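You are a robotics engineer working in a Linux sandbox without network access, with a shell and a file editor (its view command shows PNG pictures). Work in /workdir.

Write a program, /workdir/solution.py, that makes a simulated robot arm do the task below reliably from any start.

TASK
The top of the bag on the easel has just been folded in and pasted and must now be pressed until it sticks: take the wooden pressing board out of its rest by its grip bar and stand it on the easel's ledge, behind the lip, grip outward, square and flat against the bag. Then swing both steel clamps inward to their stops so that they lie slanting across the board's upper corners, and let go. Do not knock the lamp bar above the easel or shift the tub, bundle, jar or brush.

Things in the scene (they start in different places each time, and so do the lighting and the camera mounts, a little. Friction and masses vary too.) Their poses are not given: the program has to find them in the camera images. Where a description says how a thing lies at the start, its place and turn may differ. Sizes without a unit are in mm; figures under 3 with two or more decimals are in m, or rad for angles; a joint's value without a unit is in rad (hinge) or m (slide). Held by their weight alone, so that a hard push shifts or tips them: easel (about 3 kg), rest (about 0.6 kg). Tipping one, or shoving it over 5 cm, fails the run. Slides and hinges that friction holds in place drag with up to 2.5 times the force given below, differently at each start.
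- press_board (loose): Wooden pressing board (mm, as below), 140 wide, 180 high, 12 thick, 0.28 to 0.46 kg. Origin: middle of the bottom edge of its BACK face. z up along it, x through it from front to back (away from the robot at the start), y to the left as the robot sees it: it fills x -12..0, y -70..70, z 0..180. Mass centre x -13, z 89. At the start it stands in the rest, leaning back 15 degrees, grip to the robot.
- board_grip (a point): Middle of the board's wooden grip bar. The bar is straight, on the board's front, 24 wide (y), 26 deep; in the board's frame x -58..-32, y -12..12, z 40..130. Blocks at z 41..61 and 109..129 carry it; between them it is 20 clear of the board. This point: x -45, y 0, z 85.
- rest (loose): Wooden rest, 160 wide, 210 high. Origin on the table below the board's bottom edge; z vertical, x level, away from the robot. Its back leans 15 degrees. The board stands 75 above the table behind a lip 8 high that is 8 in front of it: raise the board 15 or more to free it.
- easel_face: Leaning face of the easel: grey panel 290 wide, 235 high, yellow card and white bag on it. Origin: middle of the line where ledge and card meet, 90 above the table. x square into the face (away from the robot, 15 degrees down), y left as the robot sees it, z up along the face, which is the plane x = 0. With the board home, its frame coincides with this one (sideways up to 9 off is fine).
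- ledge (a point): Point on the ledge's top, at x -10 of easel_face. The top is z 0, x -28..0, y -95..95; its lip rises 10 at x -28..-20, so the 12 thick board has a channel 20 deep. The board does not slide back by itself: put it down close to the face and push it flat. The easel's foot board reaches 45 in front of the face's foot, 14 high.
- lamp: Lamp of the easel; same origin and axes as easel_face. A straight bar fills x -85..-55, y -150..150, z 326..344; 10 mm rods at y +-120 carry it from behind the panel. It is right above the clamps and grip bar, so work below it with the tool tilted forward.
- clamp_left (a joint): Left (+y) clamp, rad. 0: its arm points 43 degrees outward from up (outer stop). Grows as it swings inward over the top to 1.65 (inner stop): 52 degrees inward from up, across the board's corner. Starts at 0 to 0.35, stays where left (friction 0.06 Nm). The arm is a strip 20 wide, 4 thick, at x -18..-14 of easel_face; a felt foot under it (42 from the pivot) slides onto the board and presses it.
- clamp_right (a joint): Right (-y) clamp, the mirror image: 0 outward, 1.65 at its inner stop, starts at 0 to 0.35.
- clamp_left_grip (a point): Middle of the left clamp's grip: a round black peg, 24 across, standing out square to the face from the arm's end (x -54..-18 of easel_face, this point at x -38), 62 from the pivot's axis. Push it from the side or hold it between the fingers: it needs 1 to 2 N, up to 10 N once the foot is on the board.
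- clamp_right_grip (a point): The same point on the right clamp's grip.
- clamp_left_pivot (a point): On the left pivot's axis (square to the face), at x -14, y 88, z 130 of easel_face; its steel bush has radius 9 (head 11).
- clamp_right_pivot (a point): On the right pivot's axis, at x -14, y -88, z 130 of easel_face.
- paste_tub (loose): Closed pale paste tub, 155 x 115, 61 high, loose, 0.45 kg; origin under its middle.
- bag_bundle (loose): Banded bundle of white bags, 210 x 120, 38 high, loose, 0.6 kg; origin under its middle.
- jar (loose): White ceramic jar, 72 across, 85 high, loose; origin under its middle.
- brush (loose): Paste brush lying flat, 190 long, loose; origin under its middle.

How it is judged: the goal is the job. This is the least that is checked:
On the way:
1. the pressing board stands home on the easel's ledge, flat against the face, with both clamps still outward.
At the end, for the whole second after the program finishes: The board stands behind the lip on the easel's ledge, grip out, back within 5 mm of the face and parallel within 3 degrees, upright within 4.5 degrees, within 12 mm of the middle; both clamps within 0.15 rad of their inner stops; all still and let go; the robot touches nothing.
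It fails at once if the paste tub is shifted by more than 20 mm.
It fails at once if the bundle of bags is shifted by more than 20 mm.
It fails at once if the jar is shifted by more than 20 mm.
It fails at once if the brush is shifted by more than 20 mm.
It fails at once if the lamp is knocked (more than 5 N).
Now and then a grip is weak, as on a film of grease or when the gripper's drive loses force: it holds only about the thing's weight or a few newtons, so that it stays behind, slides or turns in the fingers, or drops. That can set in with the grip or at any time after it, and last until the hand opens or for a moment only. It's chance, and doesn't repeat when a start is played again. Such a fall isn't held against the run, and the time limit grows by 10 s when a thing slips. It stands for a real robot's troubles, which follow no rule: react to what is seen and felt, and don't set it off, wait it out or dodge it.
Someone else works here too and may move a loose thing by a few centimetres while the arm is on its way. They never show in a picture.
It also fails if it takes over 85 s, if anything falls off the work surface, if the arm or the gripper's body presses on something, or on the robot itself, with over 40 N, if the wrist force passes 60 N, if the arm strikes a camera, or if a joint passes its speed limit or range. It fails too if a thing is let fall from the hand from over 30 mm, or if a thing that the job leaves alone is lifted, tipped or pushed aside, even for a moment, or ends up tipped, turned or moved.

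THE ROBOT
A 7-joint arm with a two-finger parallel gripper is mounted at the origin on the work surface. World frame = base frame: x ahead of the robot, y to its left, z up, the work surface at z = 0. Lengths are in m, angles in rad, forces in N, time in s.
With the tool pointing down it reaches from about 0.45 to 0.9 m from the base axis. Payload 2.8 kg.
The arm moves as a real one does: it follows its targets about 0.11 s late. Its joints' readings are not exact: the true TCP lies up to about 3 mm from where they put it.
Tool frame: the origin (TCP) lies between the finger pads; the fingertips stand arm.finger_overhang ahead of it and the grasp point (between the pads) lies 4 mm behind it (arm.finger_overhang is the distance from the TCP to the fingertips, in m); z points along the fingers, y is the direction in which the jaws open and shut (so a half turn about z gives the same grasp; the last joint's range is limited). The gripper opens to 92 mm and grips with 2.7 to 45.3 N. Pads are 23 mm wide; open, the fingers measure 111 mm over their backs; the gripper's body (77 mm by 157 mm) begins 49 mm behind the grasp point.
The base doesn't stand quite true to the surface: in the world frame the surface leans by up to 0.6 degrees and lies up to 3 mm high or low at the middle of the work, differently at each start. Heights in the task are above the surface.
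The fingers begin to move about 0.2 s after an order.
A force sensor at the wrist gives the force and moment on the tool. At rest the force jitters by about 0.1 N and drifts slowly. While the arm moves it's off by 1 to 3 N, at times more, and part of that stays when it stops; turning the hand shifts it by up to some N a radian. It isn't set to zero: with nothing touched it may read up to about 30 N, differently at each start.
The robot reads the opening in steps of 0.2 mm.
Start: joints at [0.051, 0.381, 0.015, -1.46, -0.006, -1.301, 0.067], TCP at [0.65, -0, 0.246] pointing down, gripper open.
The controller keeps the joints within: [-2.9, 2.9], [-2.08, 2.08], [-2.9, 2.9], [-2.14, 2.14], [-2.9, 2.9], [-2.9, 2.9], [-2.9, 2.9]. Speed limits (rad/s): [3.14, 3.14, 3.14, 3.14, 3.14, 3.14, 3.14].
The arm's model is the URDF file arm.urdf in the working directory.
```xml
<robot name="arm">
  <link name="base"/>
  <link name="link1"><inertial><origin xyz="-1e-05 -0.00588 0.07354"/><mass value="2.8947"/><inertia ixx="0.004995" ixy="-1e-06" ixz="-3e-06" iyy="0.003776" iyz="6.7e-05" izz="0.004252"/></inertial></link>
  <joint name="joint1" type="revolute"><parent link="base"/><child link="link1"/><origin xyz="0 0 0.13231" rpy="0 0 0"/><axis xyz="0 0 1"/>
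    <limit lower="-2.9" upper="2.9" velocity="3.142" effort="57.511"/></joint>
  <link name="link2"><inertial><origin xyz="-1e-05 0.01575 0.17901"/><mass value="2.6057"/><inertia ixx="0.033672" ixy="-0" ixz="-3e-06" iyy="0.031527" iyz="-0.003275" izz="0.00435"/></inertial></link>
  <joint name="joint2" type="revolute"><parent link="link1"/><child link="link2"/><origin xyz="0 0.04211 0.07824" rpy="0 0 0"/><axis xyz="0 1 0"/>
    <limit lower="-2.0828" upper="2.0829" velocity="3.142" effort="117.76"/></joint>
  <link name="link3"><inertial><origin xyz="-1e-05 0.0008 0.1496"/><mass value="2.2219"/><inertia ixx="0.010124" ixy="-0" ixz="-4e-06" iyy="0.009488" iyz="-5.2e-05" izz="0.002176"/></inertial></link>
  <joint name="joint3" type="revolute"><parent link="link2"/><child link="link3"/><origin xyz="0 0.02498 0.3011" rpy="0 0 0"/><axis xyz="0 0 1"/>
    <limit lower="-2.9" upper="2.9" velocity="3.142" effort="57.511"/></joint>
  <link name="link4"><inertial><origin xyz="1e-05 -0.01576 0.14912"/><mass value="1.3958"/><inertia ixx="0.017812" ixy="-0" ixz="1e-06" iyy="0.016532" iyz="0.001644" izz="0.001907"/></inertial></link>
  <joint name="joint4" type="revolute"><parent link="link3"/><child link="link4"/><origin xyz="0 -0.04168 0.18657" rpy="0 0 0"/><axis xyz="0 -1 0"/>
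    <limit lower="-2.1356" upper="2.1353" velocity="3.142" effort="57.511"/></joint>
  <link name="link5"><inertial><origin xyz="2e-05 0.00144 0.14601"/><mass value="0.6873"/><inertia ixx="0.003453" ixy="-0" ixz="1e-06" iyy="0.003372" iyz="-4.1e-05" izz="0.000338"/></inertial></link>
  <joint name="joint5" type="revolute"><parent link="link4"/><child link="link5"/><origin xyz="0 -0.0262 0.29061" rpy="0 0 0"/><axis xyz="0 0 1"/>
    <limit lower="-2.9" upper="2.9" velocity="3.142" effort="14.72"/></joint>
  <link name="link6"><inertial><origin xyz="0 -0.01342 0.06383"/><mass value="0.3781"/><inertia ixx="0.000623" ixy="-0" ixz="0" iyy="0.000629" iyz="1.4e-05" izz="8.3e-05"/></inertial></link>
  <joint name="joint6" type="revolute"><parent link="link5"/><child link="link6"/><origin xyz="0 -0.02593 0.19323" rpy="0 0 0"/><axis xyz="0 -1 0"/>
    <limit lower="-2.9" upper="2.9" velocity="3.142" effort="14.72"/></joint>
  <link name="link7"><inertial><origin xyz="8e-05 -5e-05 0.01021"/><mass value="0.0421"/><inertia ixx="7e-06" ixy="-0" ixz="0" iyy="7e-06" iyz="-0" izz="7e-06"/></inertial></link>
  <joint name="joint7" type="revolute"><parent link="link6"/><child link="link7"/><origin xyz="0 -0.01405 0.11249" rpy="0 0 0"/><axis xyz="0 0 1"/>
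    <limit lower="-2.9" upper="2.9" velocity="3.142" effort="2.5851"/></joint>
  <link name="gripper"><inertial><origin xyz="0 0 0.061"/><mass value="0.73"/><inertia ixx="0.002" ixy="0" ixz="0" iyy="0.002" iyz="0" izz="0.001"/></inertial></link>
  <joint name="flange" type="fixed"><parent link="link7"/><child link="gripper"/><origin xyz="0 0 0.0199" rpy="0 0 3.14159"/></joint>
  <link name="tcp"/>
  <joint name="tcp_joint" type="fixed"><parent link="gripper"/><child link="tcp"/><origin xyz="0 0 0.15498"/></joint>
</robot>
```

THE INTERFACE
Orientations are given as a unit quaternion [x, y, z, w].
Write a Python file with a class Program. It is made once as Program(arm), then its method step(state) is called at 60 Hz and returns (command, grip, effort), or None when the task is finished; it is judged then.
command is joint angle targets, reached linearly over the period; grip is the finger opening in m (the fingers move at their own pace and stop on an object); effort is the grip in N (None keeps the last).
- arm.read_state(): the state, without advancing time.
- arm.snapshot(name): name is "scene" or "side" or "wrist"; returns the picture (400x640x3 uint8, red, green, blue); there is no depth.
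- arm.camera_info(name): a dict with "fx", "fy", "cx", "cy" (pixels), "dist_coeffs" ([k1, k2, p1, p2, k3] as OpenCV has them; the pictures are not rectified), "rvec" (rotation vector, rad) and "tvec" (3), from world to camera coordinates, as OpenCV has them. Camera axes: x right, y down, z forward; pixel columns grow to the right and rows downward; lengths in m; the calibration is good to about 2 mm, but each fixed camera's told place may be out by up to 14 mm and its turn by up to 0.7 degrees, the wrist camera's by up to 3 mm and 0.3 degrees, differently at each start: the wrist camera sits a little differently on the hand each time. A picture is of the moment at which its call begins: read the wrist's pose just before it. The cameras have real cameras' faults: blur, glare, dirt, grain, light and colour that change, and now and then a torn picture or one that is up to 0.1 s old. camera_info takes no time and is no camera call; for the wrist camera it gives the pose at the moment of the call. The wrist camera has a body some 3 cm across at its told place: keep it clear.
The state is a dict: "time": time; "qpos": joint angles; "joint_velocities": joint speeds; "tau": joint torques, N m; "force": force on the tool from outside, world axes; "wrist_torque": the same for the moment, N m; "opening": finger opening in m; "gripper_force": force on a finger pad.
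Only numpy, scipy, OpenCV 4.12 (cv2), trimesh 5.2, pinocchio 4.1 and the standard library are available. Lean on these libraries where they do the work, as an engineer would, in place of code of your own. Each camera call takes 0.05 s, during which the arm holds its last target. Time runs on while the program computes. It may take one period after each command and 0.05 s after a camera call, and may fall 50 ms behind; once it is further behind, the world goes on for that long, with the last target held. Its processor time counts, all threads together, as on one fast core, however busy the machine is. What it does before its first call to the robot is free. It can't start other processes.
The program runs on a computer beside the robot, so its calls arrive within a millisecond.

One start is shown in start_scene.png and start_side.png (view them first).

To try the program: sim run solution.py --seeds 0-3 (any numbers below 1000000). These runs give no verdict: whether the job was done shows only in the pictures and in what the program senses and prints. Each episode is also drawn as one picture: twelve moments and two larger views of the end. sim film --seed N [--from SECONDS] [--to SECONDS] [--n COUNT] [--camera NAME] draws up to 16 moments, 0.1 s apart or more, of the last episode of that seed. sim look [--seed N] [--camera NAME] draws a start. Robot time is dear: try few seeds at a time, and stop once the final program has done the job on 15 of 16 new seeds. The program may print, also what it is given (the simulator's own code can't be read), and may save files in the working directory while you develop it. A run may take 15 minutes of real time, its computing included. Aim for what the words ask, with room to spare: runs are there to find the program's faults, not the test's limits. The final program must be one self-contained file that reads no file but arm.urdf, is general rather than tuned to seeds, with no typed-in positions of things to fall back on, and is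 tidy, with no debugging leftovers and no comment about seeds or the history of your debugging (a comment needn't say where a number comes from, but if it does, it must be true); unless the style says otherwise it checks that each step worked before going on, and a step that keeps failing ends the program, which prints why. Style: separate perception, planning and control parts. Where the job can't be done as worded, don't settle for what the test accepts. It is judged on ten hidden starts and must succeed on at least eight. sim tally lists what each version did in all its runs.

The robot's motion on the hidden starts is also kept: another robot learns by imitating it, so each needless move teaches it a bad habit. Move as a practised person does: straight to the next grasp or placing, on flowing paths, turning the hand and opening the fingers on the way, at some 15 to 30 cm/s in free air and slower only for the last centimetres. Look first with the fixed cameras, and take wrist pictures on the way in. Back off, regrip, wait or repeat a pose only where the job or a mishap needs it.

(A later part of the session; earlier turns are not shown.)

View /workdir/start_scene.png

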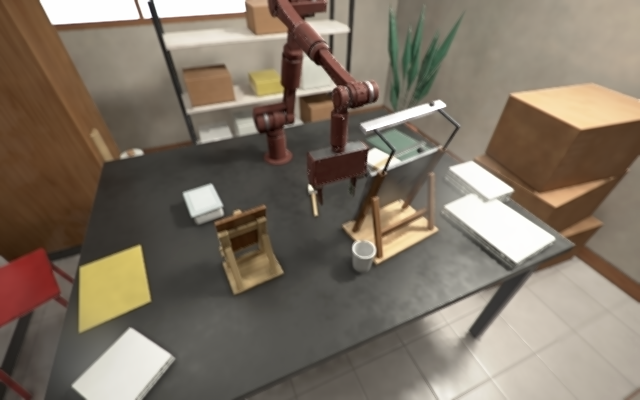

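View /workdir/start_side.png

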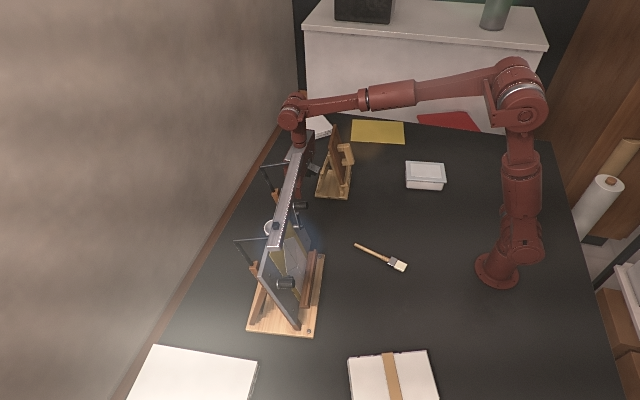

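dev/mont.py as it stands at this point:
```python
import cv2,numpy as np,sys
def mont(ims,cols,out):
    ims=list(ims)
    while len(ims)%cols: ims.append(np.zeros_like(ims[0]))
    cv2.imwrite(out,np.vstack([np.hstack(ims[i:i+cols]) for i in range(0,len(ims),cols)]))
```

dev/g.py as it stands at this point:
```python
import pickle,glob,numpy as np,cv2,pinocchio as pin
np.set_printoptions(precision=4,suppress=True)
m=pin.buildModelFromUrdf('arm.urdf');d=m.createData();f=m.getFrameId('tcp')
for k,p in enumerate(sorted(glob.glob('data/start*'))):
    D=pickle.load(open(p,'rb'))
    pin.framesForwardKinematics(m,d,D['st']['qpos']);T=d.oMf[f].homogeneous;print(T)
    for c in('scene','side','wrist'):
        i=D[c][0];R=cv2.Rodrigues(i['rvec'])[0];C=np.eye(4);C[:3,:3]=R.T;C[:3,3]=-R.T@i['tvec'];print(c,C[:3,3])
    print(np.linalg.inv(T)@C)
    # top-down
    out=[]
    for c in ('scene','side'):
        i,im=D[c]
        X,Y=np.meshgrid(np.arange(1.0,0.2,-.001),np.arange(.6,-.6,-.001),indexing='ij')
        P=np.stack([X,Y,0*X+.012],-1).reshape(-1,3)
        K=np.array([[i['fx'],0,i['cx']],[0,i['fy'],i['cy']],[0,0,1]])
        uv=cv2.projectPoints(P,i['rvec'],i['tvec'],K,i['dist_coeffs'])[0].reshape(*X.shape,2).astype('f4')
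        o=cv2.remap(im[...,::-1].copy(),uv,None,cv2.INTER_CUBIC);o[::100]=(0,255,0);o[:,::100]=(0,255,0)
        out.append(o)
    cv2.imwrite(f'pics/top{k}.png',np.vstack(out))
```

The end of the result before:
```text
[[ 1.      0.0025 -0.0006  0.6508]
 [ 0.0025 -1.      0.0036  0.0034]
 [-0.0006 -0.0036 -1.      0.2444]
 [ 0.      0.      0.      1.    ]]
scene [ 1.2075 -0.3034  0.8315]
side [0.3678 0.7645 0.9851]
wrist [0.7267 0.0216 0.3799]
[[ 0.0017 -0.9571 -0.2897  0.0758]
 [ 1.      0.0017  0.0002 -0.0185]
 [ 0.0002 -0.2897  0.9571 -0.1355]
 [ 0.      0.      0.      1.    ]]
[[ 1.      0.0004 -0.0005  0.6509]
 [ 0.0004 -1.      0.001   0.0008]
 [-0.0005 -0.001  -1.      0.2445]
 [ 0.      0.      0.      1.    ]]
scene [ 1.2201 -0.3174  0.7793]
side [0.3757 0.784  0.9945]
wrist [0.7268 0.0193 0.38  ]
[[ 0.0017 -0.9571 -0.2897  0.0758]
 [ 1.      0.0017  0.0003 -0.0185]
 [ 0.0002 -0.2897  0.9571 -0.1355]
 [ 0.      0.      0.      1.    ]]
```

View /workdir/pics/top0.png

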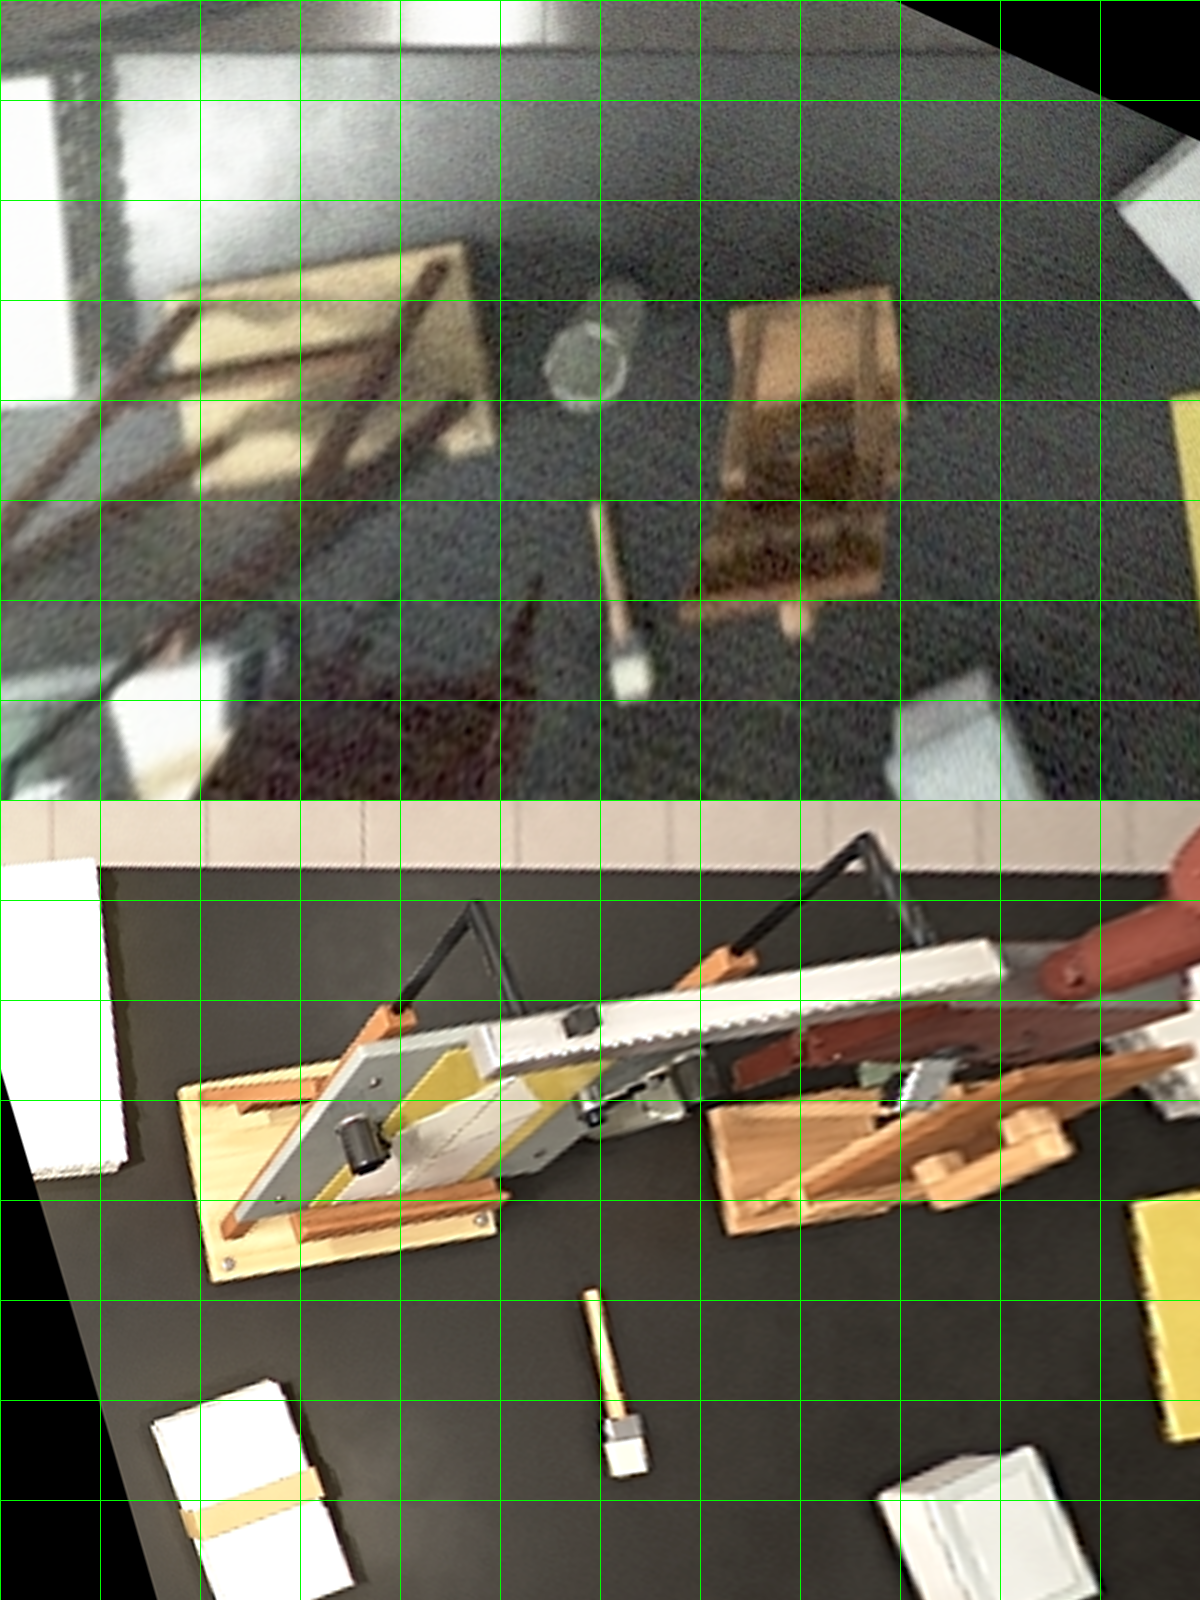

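```bash
cd /workdir; cat > dev/kin.py <<'E'
import numpy as np, pinocchio as pin
from scipy.spatial.transform import Rotation as Rot
m=pin.buildModelFromUrdf('/workdir/arm.urdf');d=m.createData();f=m.getFrameId('tcp')
Q0=np.array([0.051, 0.381, 0.015, -1.46, -0.006, -1.301, 0.067])
def fk(q):
    pin.framesForwardKinematics(m,d,q);return d.oMf[f].homogeneous.copy()
def tool(p,yaw,pitch):
    T=np.eye(4);T[:3,3]=p
    T[:3,:3]=Rot.from_euler('ZY',[yaw,pitch-90],degrees=True).as_matrix()@np.diag([1,-1,-1]);return T
def ik(T,q,n=100):
    q=q.copy()
    for i in range(n):
        C=fk(q);e=np.r_[T[:3,3]-C[:3,3],pin.log3(T[:3,:3]@C[:3,:3].T)]
        J=pin.computeFrameJacobian(m,d,q,f,pin.LOCAL_WORLD_ALIGNED)
        Ji=J.T@np.linalg.inv(J@J.T+1e-5*np.eye(6))
        z=np.zeros(7);z[2]=-.3*q[2]
        q+=np.clip(Ji@e+z-Ji@J@z,-.2,.2)
    return q,np.linalg.norm(e)
E
cat > dev/t.py <<'E'
from kin import *
np.set_printoptions(precision=2,suppress=True)
for p,y,pi in [((.61,-.22,.17),8,60),((.56,.25,.19),10,60),((.56,.25,.19),10,55),((.49,.24,.23),10,60),((.52,0,.23),0,60),((.52,0,.23),0,68),((.62,.13,.28),10,45),((.62,.13,.28),10,40),((.58,.35,.28),10,40),((.45,.22,.36),10,55),((.42,.2,.45),10,45),((.46,0,.36),0,60)]:
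    print(p,y,pi,*ik(tool(p,y,pi),Q0))
E
python3 dev/t.py
```

```text
(0.61, -0.22, 0.17) 8 60 [-0.4   0.25  0.   -1.87  0.46 -0.62 -0.87] 4.811676851878304e-14
(0.56, 0.25, 0.19) 10 60 [ 0.57  0.13  0.   -2.03 -0.39 -0.53  0.69] 3.8743028419932614e-14
(0.56, 0.25, 0.19) 10 55 [ 0.58  0.11  0.   -2.1  -0.58 -0.43  0.88] 4.949174290593317e-14
(0.49, 0.24, 0.23) 10 60 [ 0.65 -0.05  0.   -2.12 -0.39 -0.63  0.74] 2.0318733802066026e-13
(0.52, 0, 0.23) 0 60 [ 0.11 -0.12 -0.   -2.16 -0.1  -0.58  0.18] 1.7754914804505091e-12
(0.52, 0, 0.23) 0 68 [ 0.1  -0.06 -0.   -2.06 -0.05 -0.76  0.13] 2.916310874122454e-13
(0.62, 0.13, 0.28) 10 45 [ 0.31 -0.01 -0.   -2.07 -0.31 -0.32  0.4 ] 4.567824501499844e-14
(0.62, 0.13, 0.28) 10 40 [ 0.31 -0.03 -0.   -2.14 -0.58 -0.18  0.66] 1.555351853573155e-14
(0.58, 0.35, 0.28) 10 40 [ 0.75  0.11  0.   -2.04 -1.13 -0.47  1.48] 2.282277034741895e-14
(0.45, 0.22, 0.36) 10 55 [ 0.7  -0.28  0.   -2.05 -0.39 -0.86  0.7 ] 2.643664461632295e-11
(0.42, 0.2, 0.45) 10 45 [ 0.77 -0.45  0.   -2.05 -0.53 -0.92  0.79] 1.4379790479982475e-09
(0.46, 0, 0.36) 0 60 [ 0.13 -0.35 -0.   -2.05 -0.08 -0.92  0.16] 3.01431902479168e-10
```

```bash
cd /workdir; cat > dev/survey.py <<'E'
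import sys;sys.path.insert(0,'/workdir/dev')
from kin import *
import pickle
V=[((.50,-.02,.32),0,65),((.50,-.10,.30),-25,62),((.48,-.235,.36),8,55),((.52,-.23,.28),8,60),((.56,-.225,.24),8,60),((.52,-.34,.28),25,62),
 ((.47,0,.38),0,58),((.49,.10,.30),35,62),((.43,.22,.42),10,47),((.48,.235,.30),10,58),((.50,.24,.23),10,60),((.47,.36,.30),-8,60),((.49,.24,.42),10,75)]
class Program:
    def __init__(s,arm): s.arm=arm;s.g=s.run()
    def run(s):
        st=s.arm.read_state();q=st['qpos'].copy();out=[]
        def snap(c):
            st=s.arm.read_state();i=s.arm.camera_info(c);out.append((c,st,i,s.arm.snapshot(c)))
        for c in('scene','side','wrist'):snap(c)
        for v in V:
            q1,e=ik(tool(*v),q,15);n=int(60*max(.8,np.abs(q1-q).max()/.8))
            for k in range(n):
                u=(k+1)/n;yield q+(q1-q)*u*u*(3-2*u),.092,None
            q=q1
            for k in range(25):yield q,.092,None
            snap('wrist');snap('wrist')
            if v is V[2] or v is V[8]:snap('scene');snap('side')
        for k in range(60):yield q,0,10
        snap('wrist')
        pickle.dump(out,open('/workdir/data/survey0.pkl','wb'))
    def step(s,st): return next(s.g,None)
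E
sim run dev/survey.py --seeds 0; python3 -c "
import sys;sys.path.insert(0,'dev')
from mont import *
import pickle
D=pickle.load(open('data/survey0.pkl','rb'))
W=[d[3][...,::-1] for d in D if d[0]=='wrist']
W=[W[0]]+W[1::2]
mont(W,3,'pics/a.png')"
```

View /workdir/pics/a.png

```text
seed 0: ran (22.57 s)
  peaks (forces smoothed over 0.04 s; joint_speed as a share of its limit): {'wrist_N': 1.39, 'joint_speed': 0.47}
seed 0 drawn, picture: /workdir/pics/film_3_0.png
1 run
```

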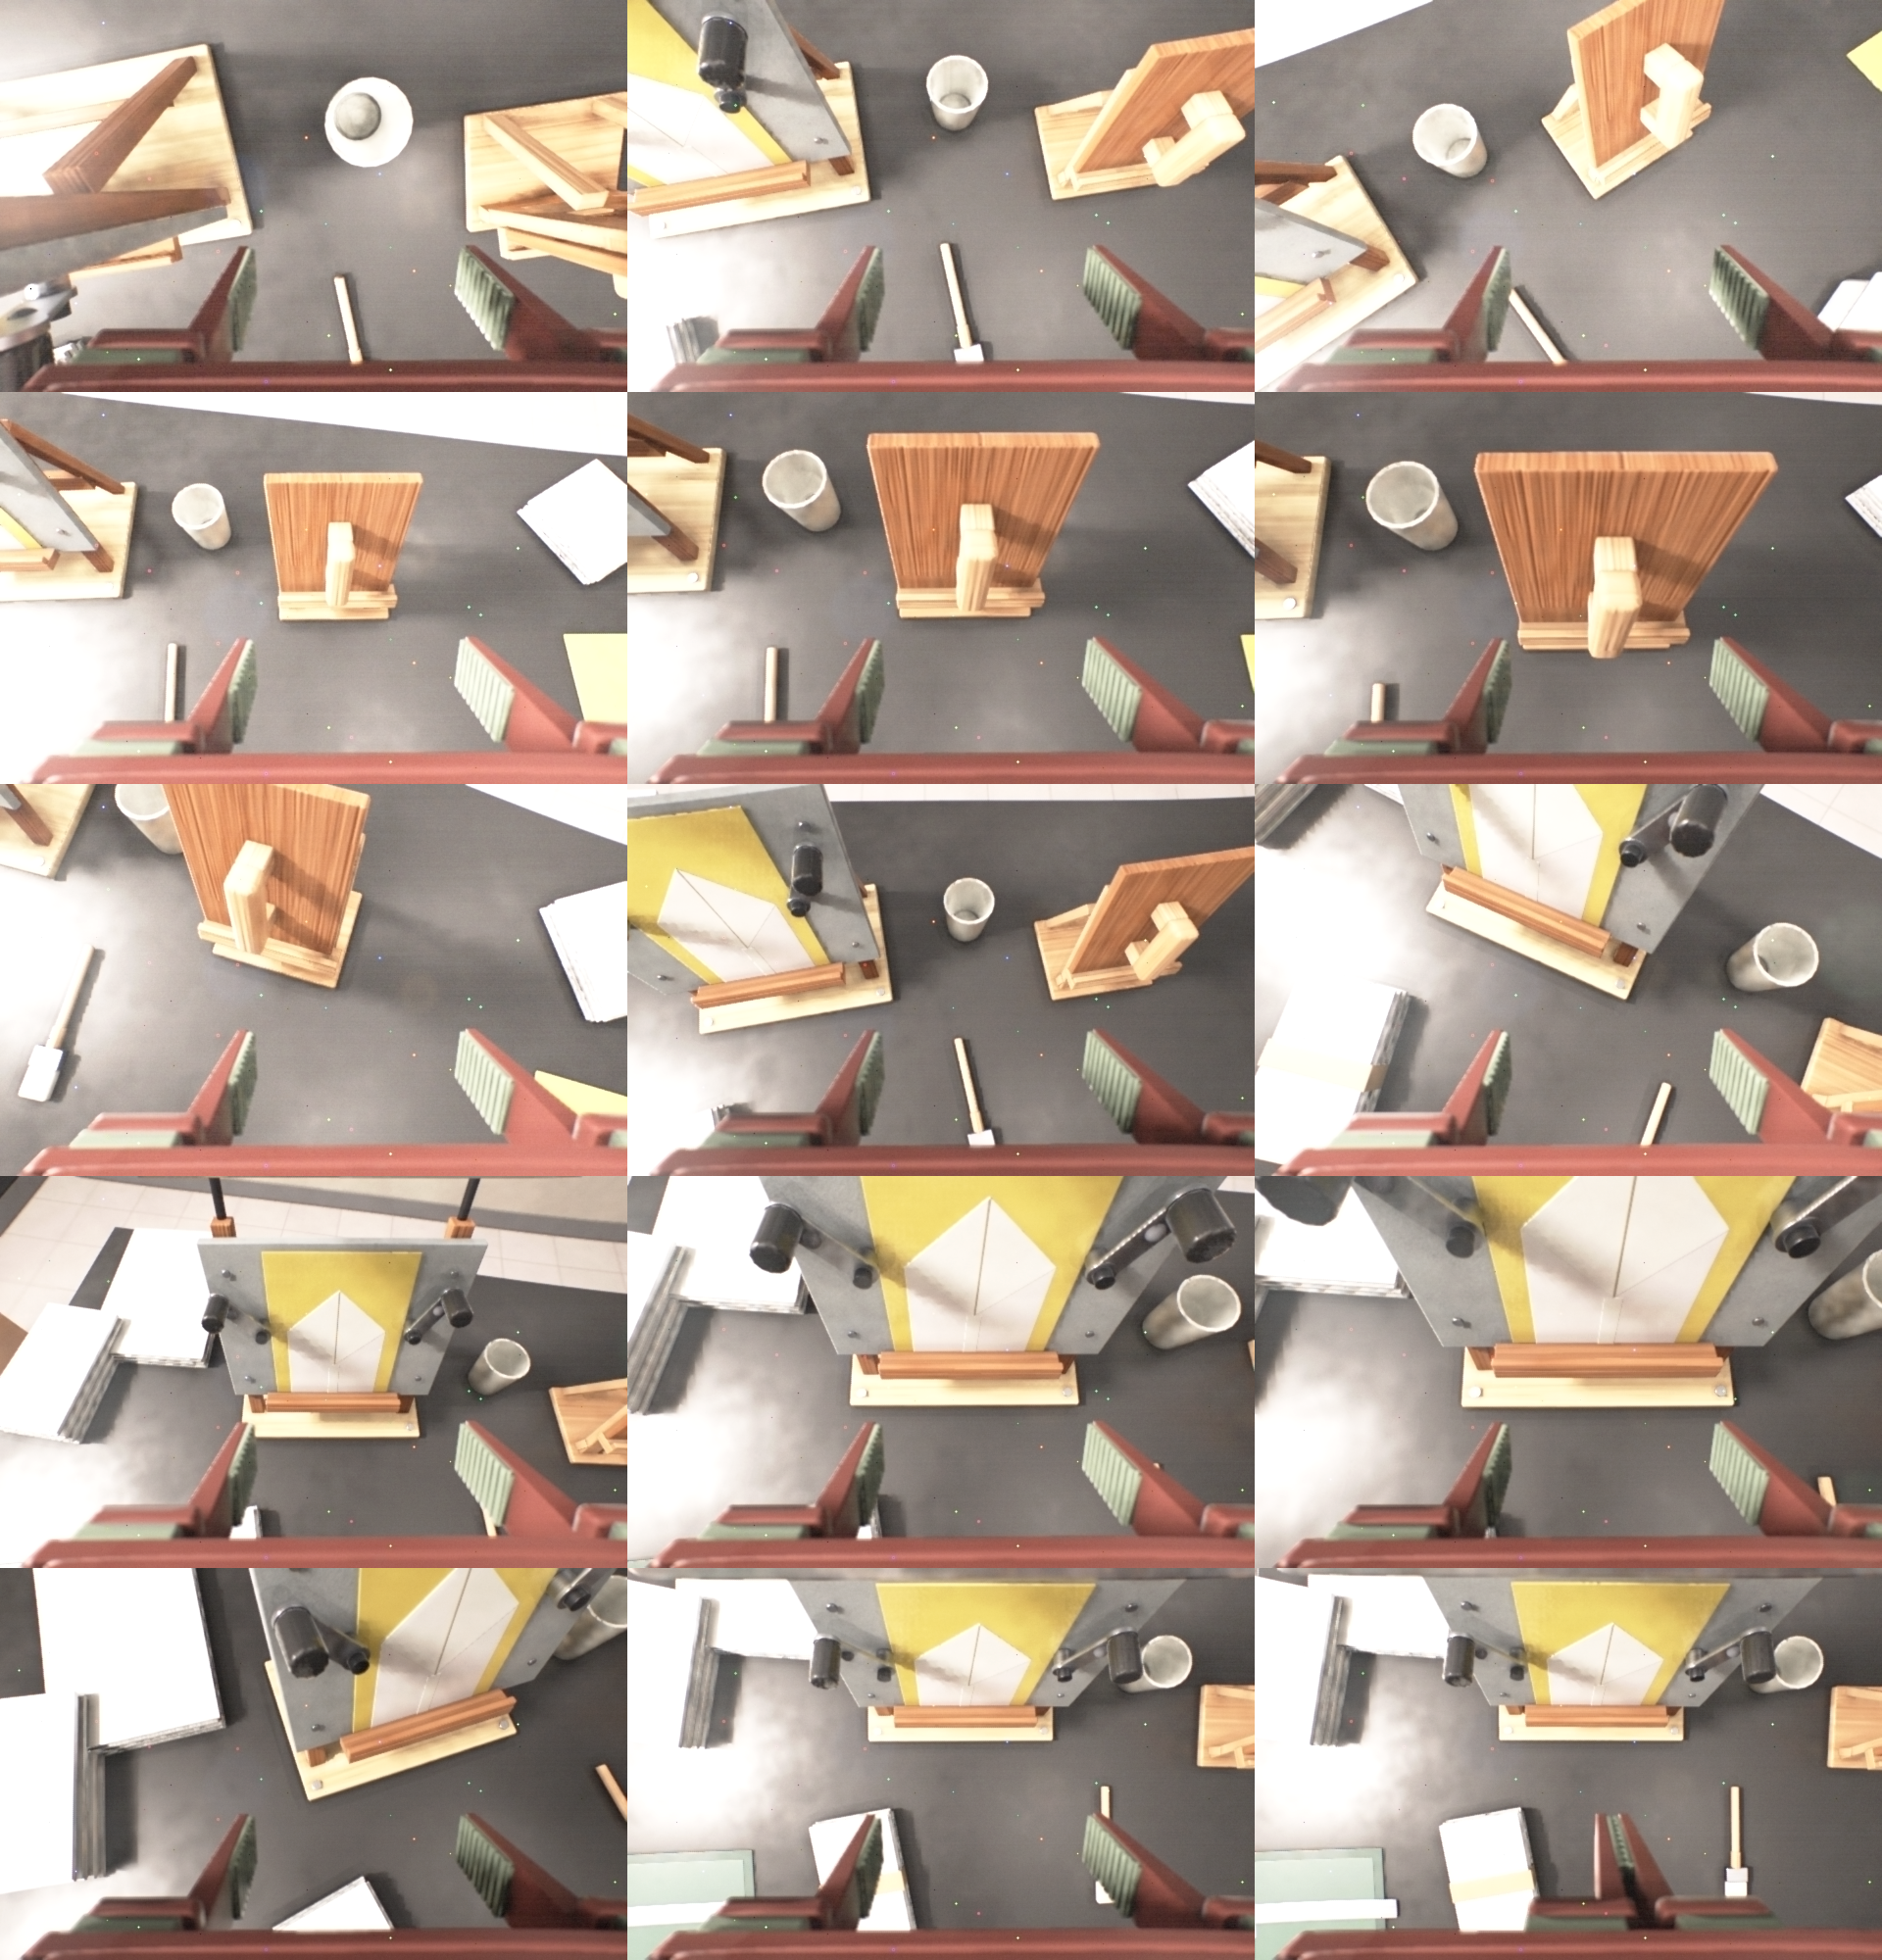

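```bash
cd /workdir; cat > dev/zoom.py <<'E'
import pickle,cv2,numpy as np,sys
D=pickle.load(open('data/survey0.pkl','rb'))
W=[d for d in D if d[0]=='wrist'];W=[W[0]]+W[1::2]
def z(im,x0,y0,w,h,s):
    o=cv2.resize(im[y0:y0+h,x0:x0+w,::-1],None,fx=s,fy=s,interpolation=cv2.INTER_CUBIC)
    for x in range(-(-x0//20)*20,x0+w,20): cv2.putText(o,str(x),(int((x-x0+.5)*s),12),0,.35,(0,255,0));cv2.line(o,(int((x-x0+.5)*s),0),(int((x-x0+.5)*s),6),(0,255,0))
    for y in range(-(-y0//20)*20,y0+h,20): cv2.putText(o,str(y),(8,int((y-y0+.5)*s)),0,.35,(0,255,0));cv2.line(o,(0,int((y-y0+.5)*s)),(6,int((y-y0+.5)*s)),(0,255,0))
    return o
if __name__=='__main__':
    a=np.hstack([z(W[9][3],180,0,320,280,3),z(W[10][3],100,0,320,280,3)])
    b=np.hstack([z(W[7][3],0,0,320,280,3),z(W[7][3],320,0,320,280,3)])
    cv2.imwrite('pics/a.png',np.vstack([a,b]))
    S=[d for d in D if d[0]!='wrist']
    P=[pickle.load(open(p,'rb')) for p in sorted(__import__('glob').glob('data/start*'))]
    cv2.imwrite('pics/b.png',np.vstack([np.hstack([z(P[1]['scene'][1],230,90,220,200,4),z(S[5][3],190,130,220,200,4)]),np.hstack([z(S[2][3],230,90,220,200,4),z(P[1]['side'][1],190,140,220,200,4)])]))
E
python3 dev/zoom.py
```

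View /workdir/pics/a.png

View /workdir/pics/b.png

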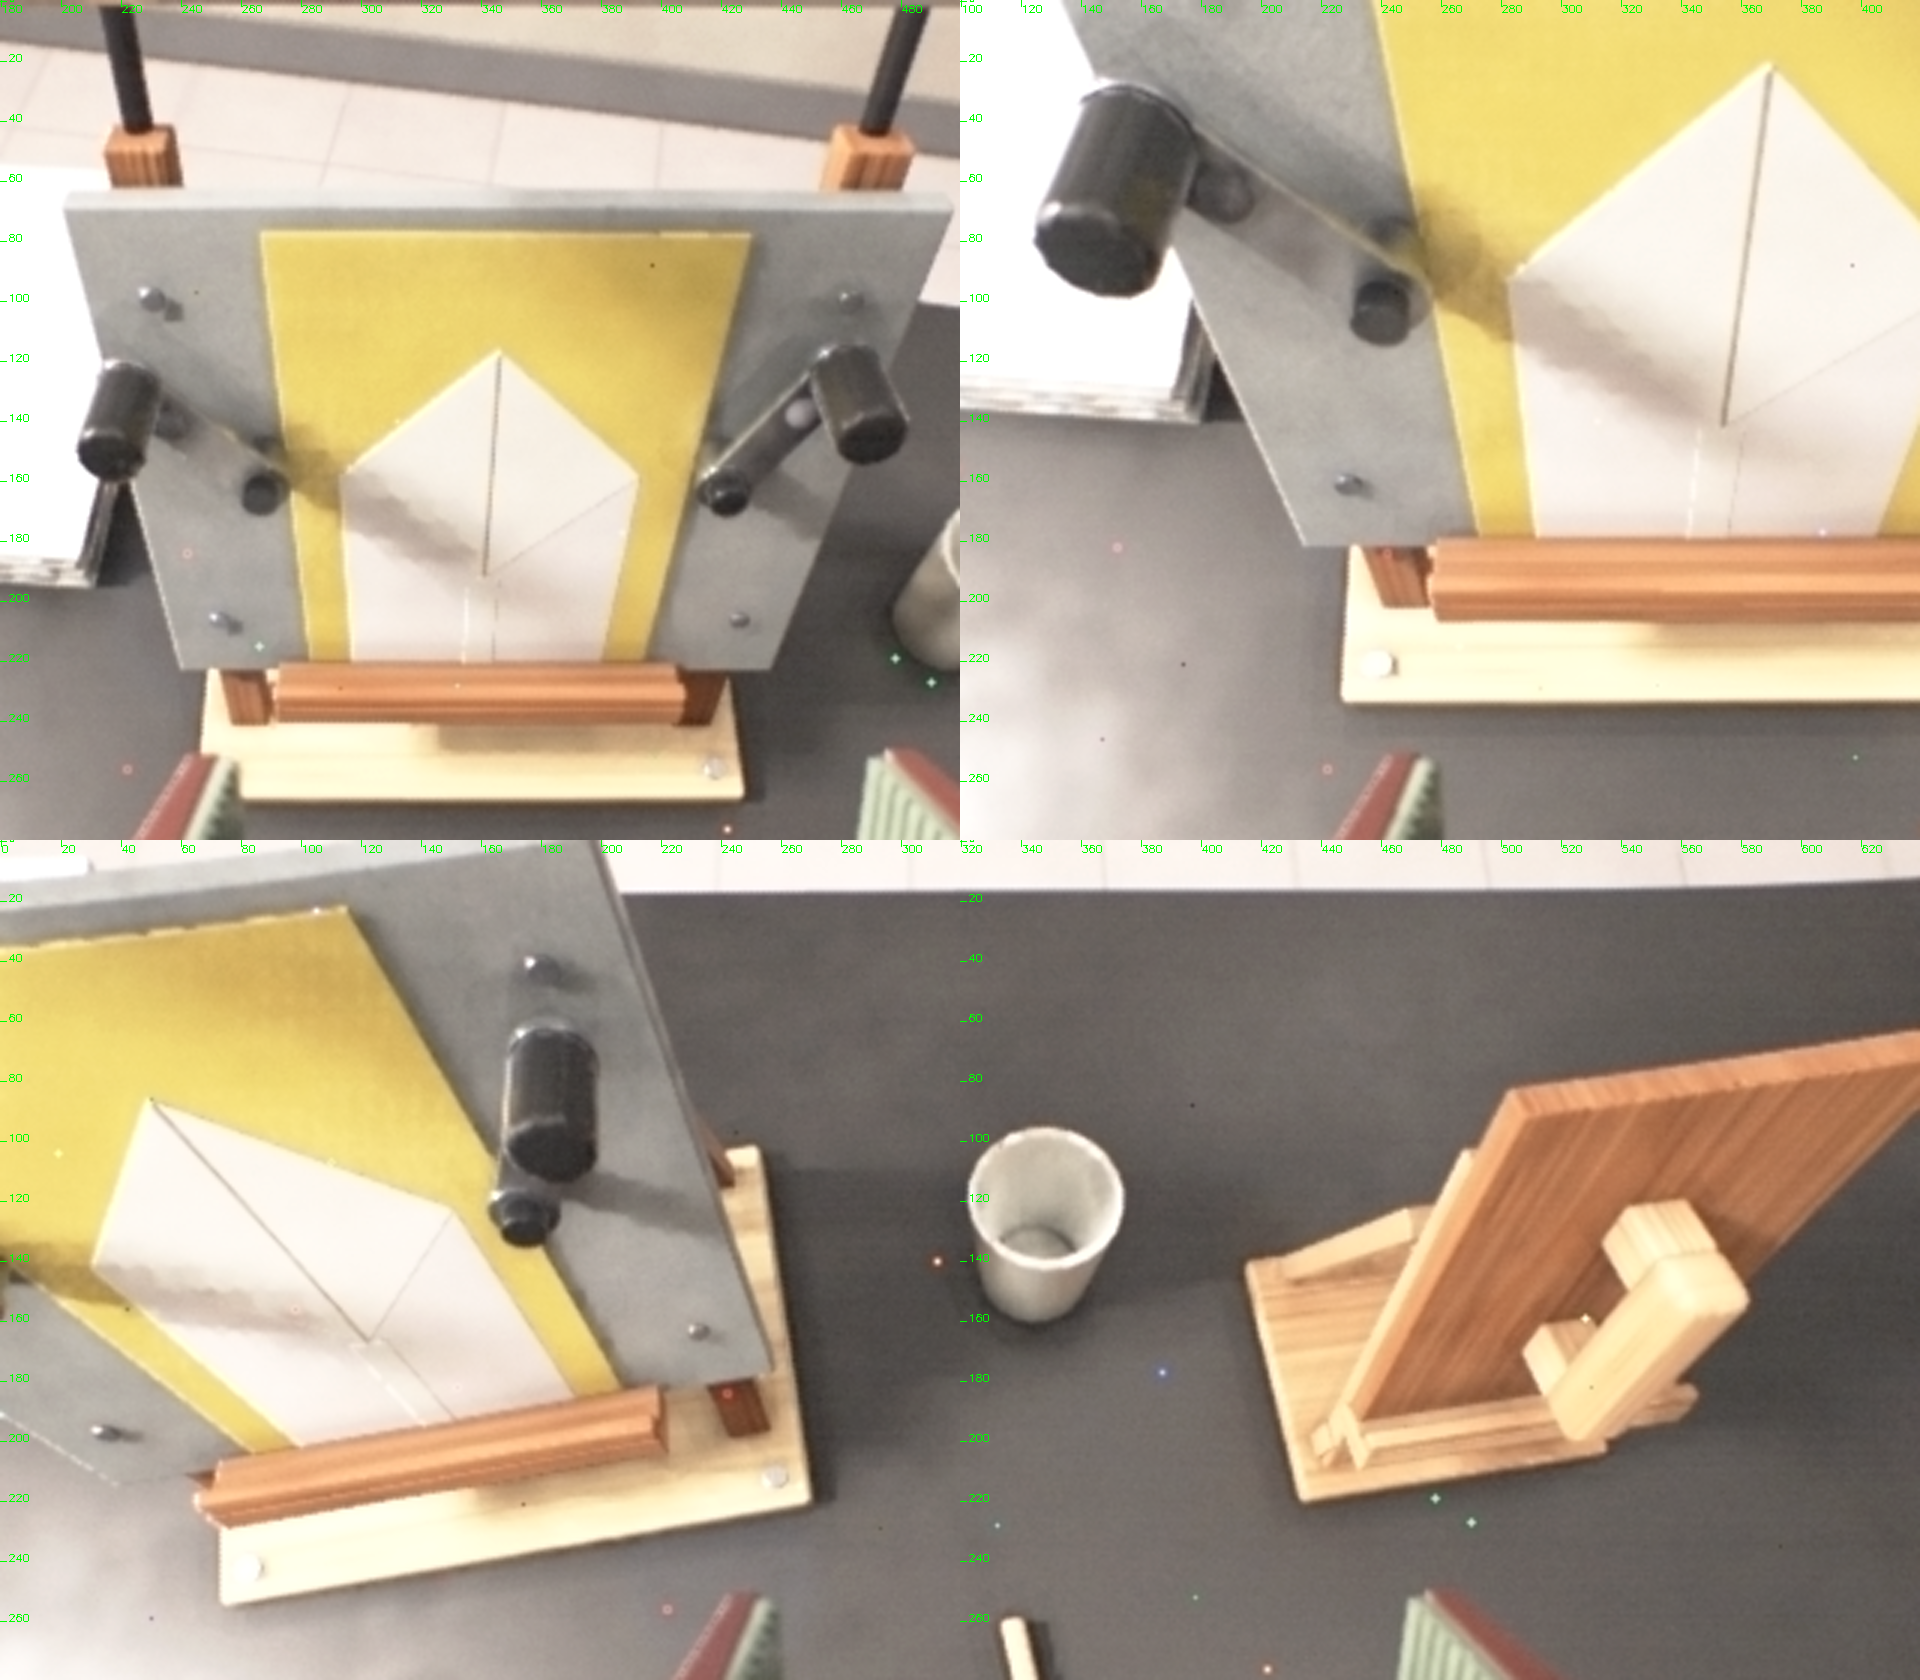

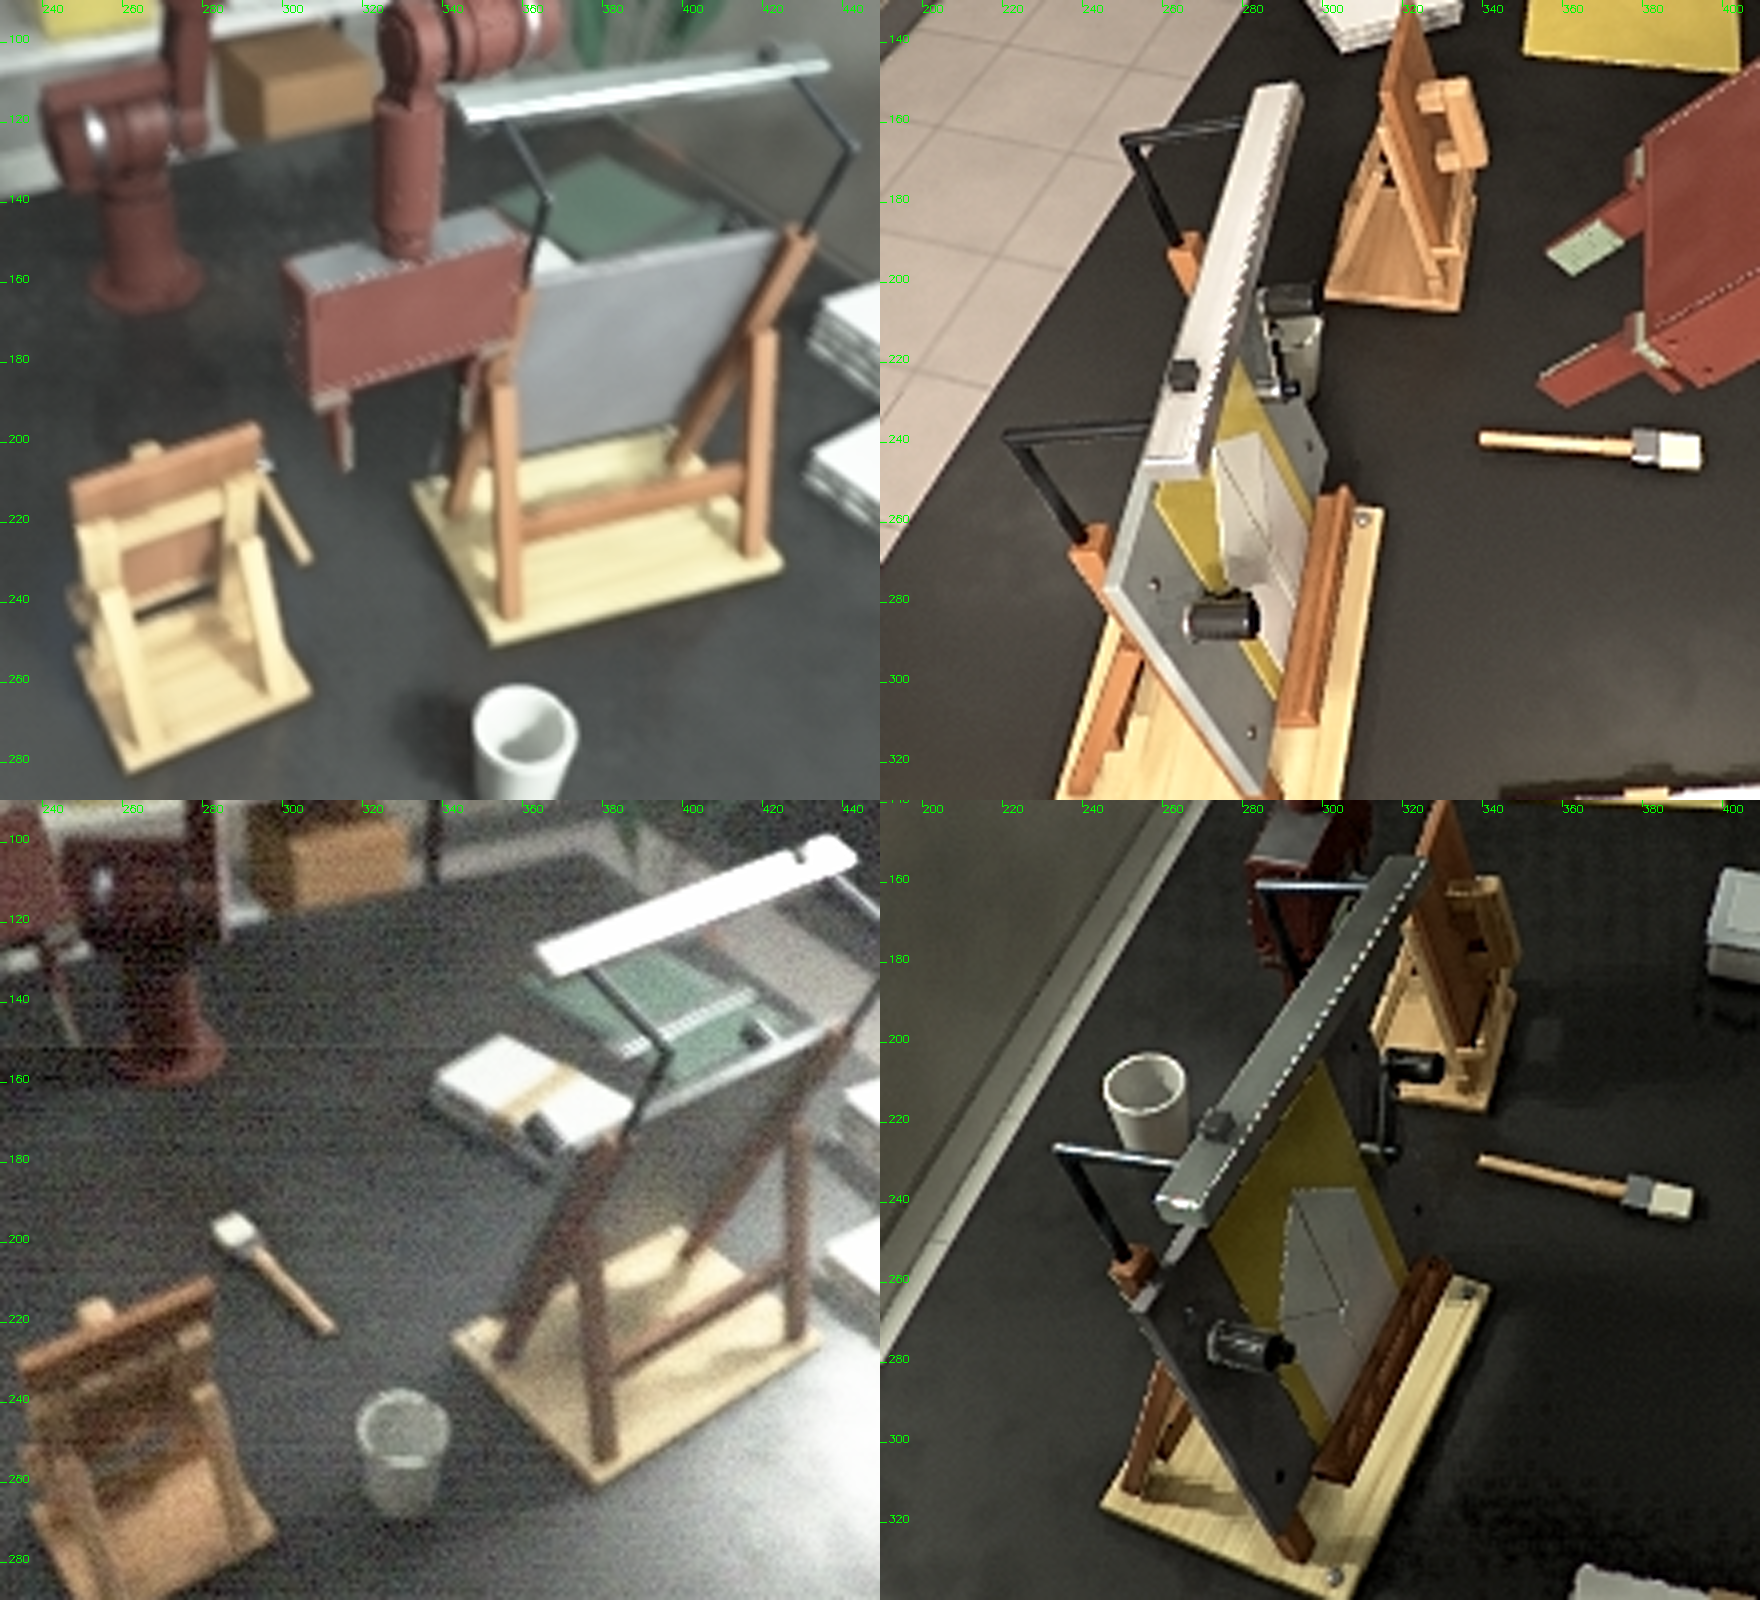

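```bash
cd /workdir; cat > dev/tri.py <<'E'
import sys;sys.path.insert(0,'dev')
from zoom import *
from scipy.spatial.transform import Rotation as Rot
np.set_printoptions(precision=1,suppress=True)
def ray(i,uv):
    K=np.array([[i['fx'],0,i['cx']],[0,i['fy'],i['cy']],[0,0,1]]);R=cv2.Rodrigues(i['rvec'])[0]
    n=cv2.undistortPoints(np.array([[uv]],float),K,i['dist_coeffs'])[0,0];d=R.T@np.r_[n,1];return -R.T@i['tvec'],d/np.linalg.norm(d)
def tri(*obs):
    A=np.zeros((3,3));b=np.zeros(3)
    for k,uv in obs:
        c,d=ray(W[k][2],uv);M=np.eye(3)-np.outer(d,d);A+=M;b+=M@c
    return np.linalg.solve(A,b)*1000
P=dict(apex=tri((9,(345.8,116.2)),(7,(49.5,85.8))),L=tri((9,(293.2,157.2)),(7,(30.2,141.5))),R=tri((9,(392.2,158.2)),(7,(150.8,123.2))),
cTR=tri((9,(429.8,77.5)),(7,(114.8,21.5))),pBR=tri((9,(436.2,222.5)),(7,(256.2,176.8))),lR=tri((9,(405.2,220.5)),(7,(219.2,181.8))),bFR=tri((9,(427.5,265.2)),(7,(269.8,219.8))),
bFL=tri((10,(227,233)),(7,(73.8,254.5))),bBR=tri((0,(212,44)),(7,(251.5,101.8))),lL=tri((9,(272.8,219.8)),(10,(258,178.8))))
for k,v in P.items():print(k,v)
d=P['bFL']-P['bFR'];yaw=np.arctan2(-d[0],d[1]);print(np.degrees(yaw))
R=Rot.from_euler('ZY',[yaw,np.radians(15)]).as_matrix();Rz=Rot.from_euler('Z',yaw).as_matrix()
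o=P['lR']+R@[0,95,0];print('o',o)
for k,v in P.items():print(k,R.T@(v-o),Rz.T@(v-o)+[0,0,90])
def onx(k,uv,x):
    c,d=ray(W[k][2],uv);c=R.T@(c*1000-o);d=R.T@d;return c+d*(x-c[0])/d[0]
def onz(k,uv,z,o,Rz):
    c,d=ray(W[k][2],uv);c=c*1000;p=c+d*(z-c[2])/d[2];return Rz.T@(p-[o[0],o[1],0])
for n,uv in dict(cTL=(266.5,76.5),pTL=(201.2,69.5),pTR=(496.8,70.2),pBL=(239.8,222.2),bagBL=(296.5,219.5),bagBR=(381,220)).items():print(n,onx(9,uv,0))
print('post top',onx(9,(214.5,50),14),onx(9,(237,50),14))
print('strut foot',onz(0,(200,60),14,o,Rz),onz(0,(203,72),14,o,Rz),onz(0,(183,60),14,o,Rz))
print('rest')
Q=dict(BL=tri((0,(474,117)),(7,(414.7,140.5))),FL=tri((0,(476,236)),(7,(433.3,219.8))),FR=tri((3,(396,231)),(7,(534.5,203))),TLf=tri((7,(506.5,91.5)),(4,(245,55))))
for k,v in Q.items():print(k,v)
E
python3 dev/tri.py
```

```text
apex [637.2 249.4 268.3]
L [611.2 304.6 212.3]
R [632.4 188.8 209.7]
cTR [664.  173.2 311.8]
pBR [614.9 101.1  90.7]
lR [606.1 147.3  98.2]
bFR [573.1  91.8  17.4]
bFL [522.  376.7  16.7]
bBR [770.5 128.3  10.2]
lL [573.4 333.7 102.9]
10.16277931299905
o [589.4 240.8  98.2]
apex [  2.9  -0.  176.8] [ 48.5  -0.  260.1]
L [  2.1  58.9 118.7] [ 32.8  58.9 204.1]
R [  3.1 -58.8 116.3] [ 33.1 -58.8 201.5]
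cTR [  4.2 -79.7 222.3] [ 61.5 -79.7 303.6]
pBR [   2.4 -142.    -7.1] [   0.4 -142.    82.5]
lR [ -0. -95.  -0.] [ -0. -95.  90.]
bFR [ -20.  -143.9  -89. ] [ -42.3 -143.9    9.2]
bFL [-19.8 145.6 -89.6] [-42.3 145.6   8.5]
bBR [ 175.8 -142.7  -44. ] [ 158.5 -142.7    2. ]
lL [-0.6 94.2  4.8] [ 0.7 94.2 94.7]
cTL [  0.   78.8 226.2]
pTL [  0.  140.  233.8]
pTR [   0.  -140.3  234. ]
pBL [  0.  142.1  -2. ]
bagBL [ 0.  60.4  4.6]
bagBR [  0.  -59.6   3.7]
post top [ 14.  127.5 246. ] [ 14.  106.1 245.9]
strut foot [ 145.4 -130.1   14. ] [ 134.3 -130.2   14. ] [ 148.4 -113.9   14. ]
rest
BL [ 702.6 -134.4    8.3]
FL [ 573.  -152.5   10.5]
FR [ 597.2 -313.2    5.7]
TLf [ 638.9 -150.6  251.7]
```

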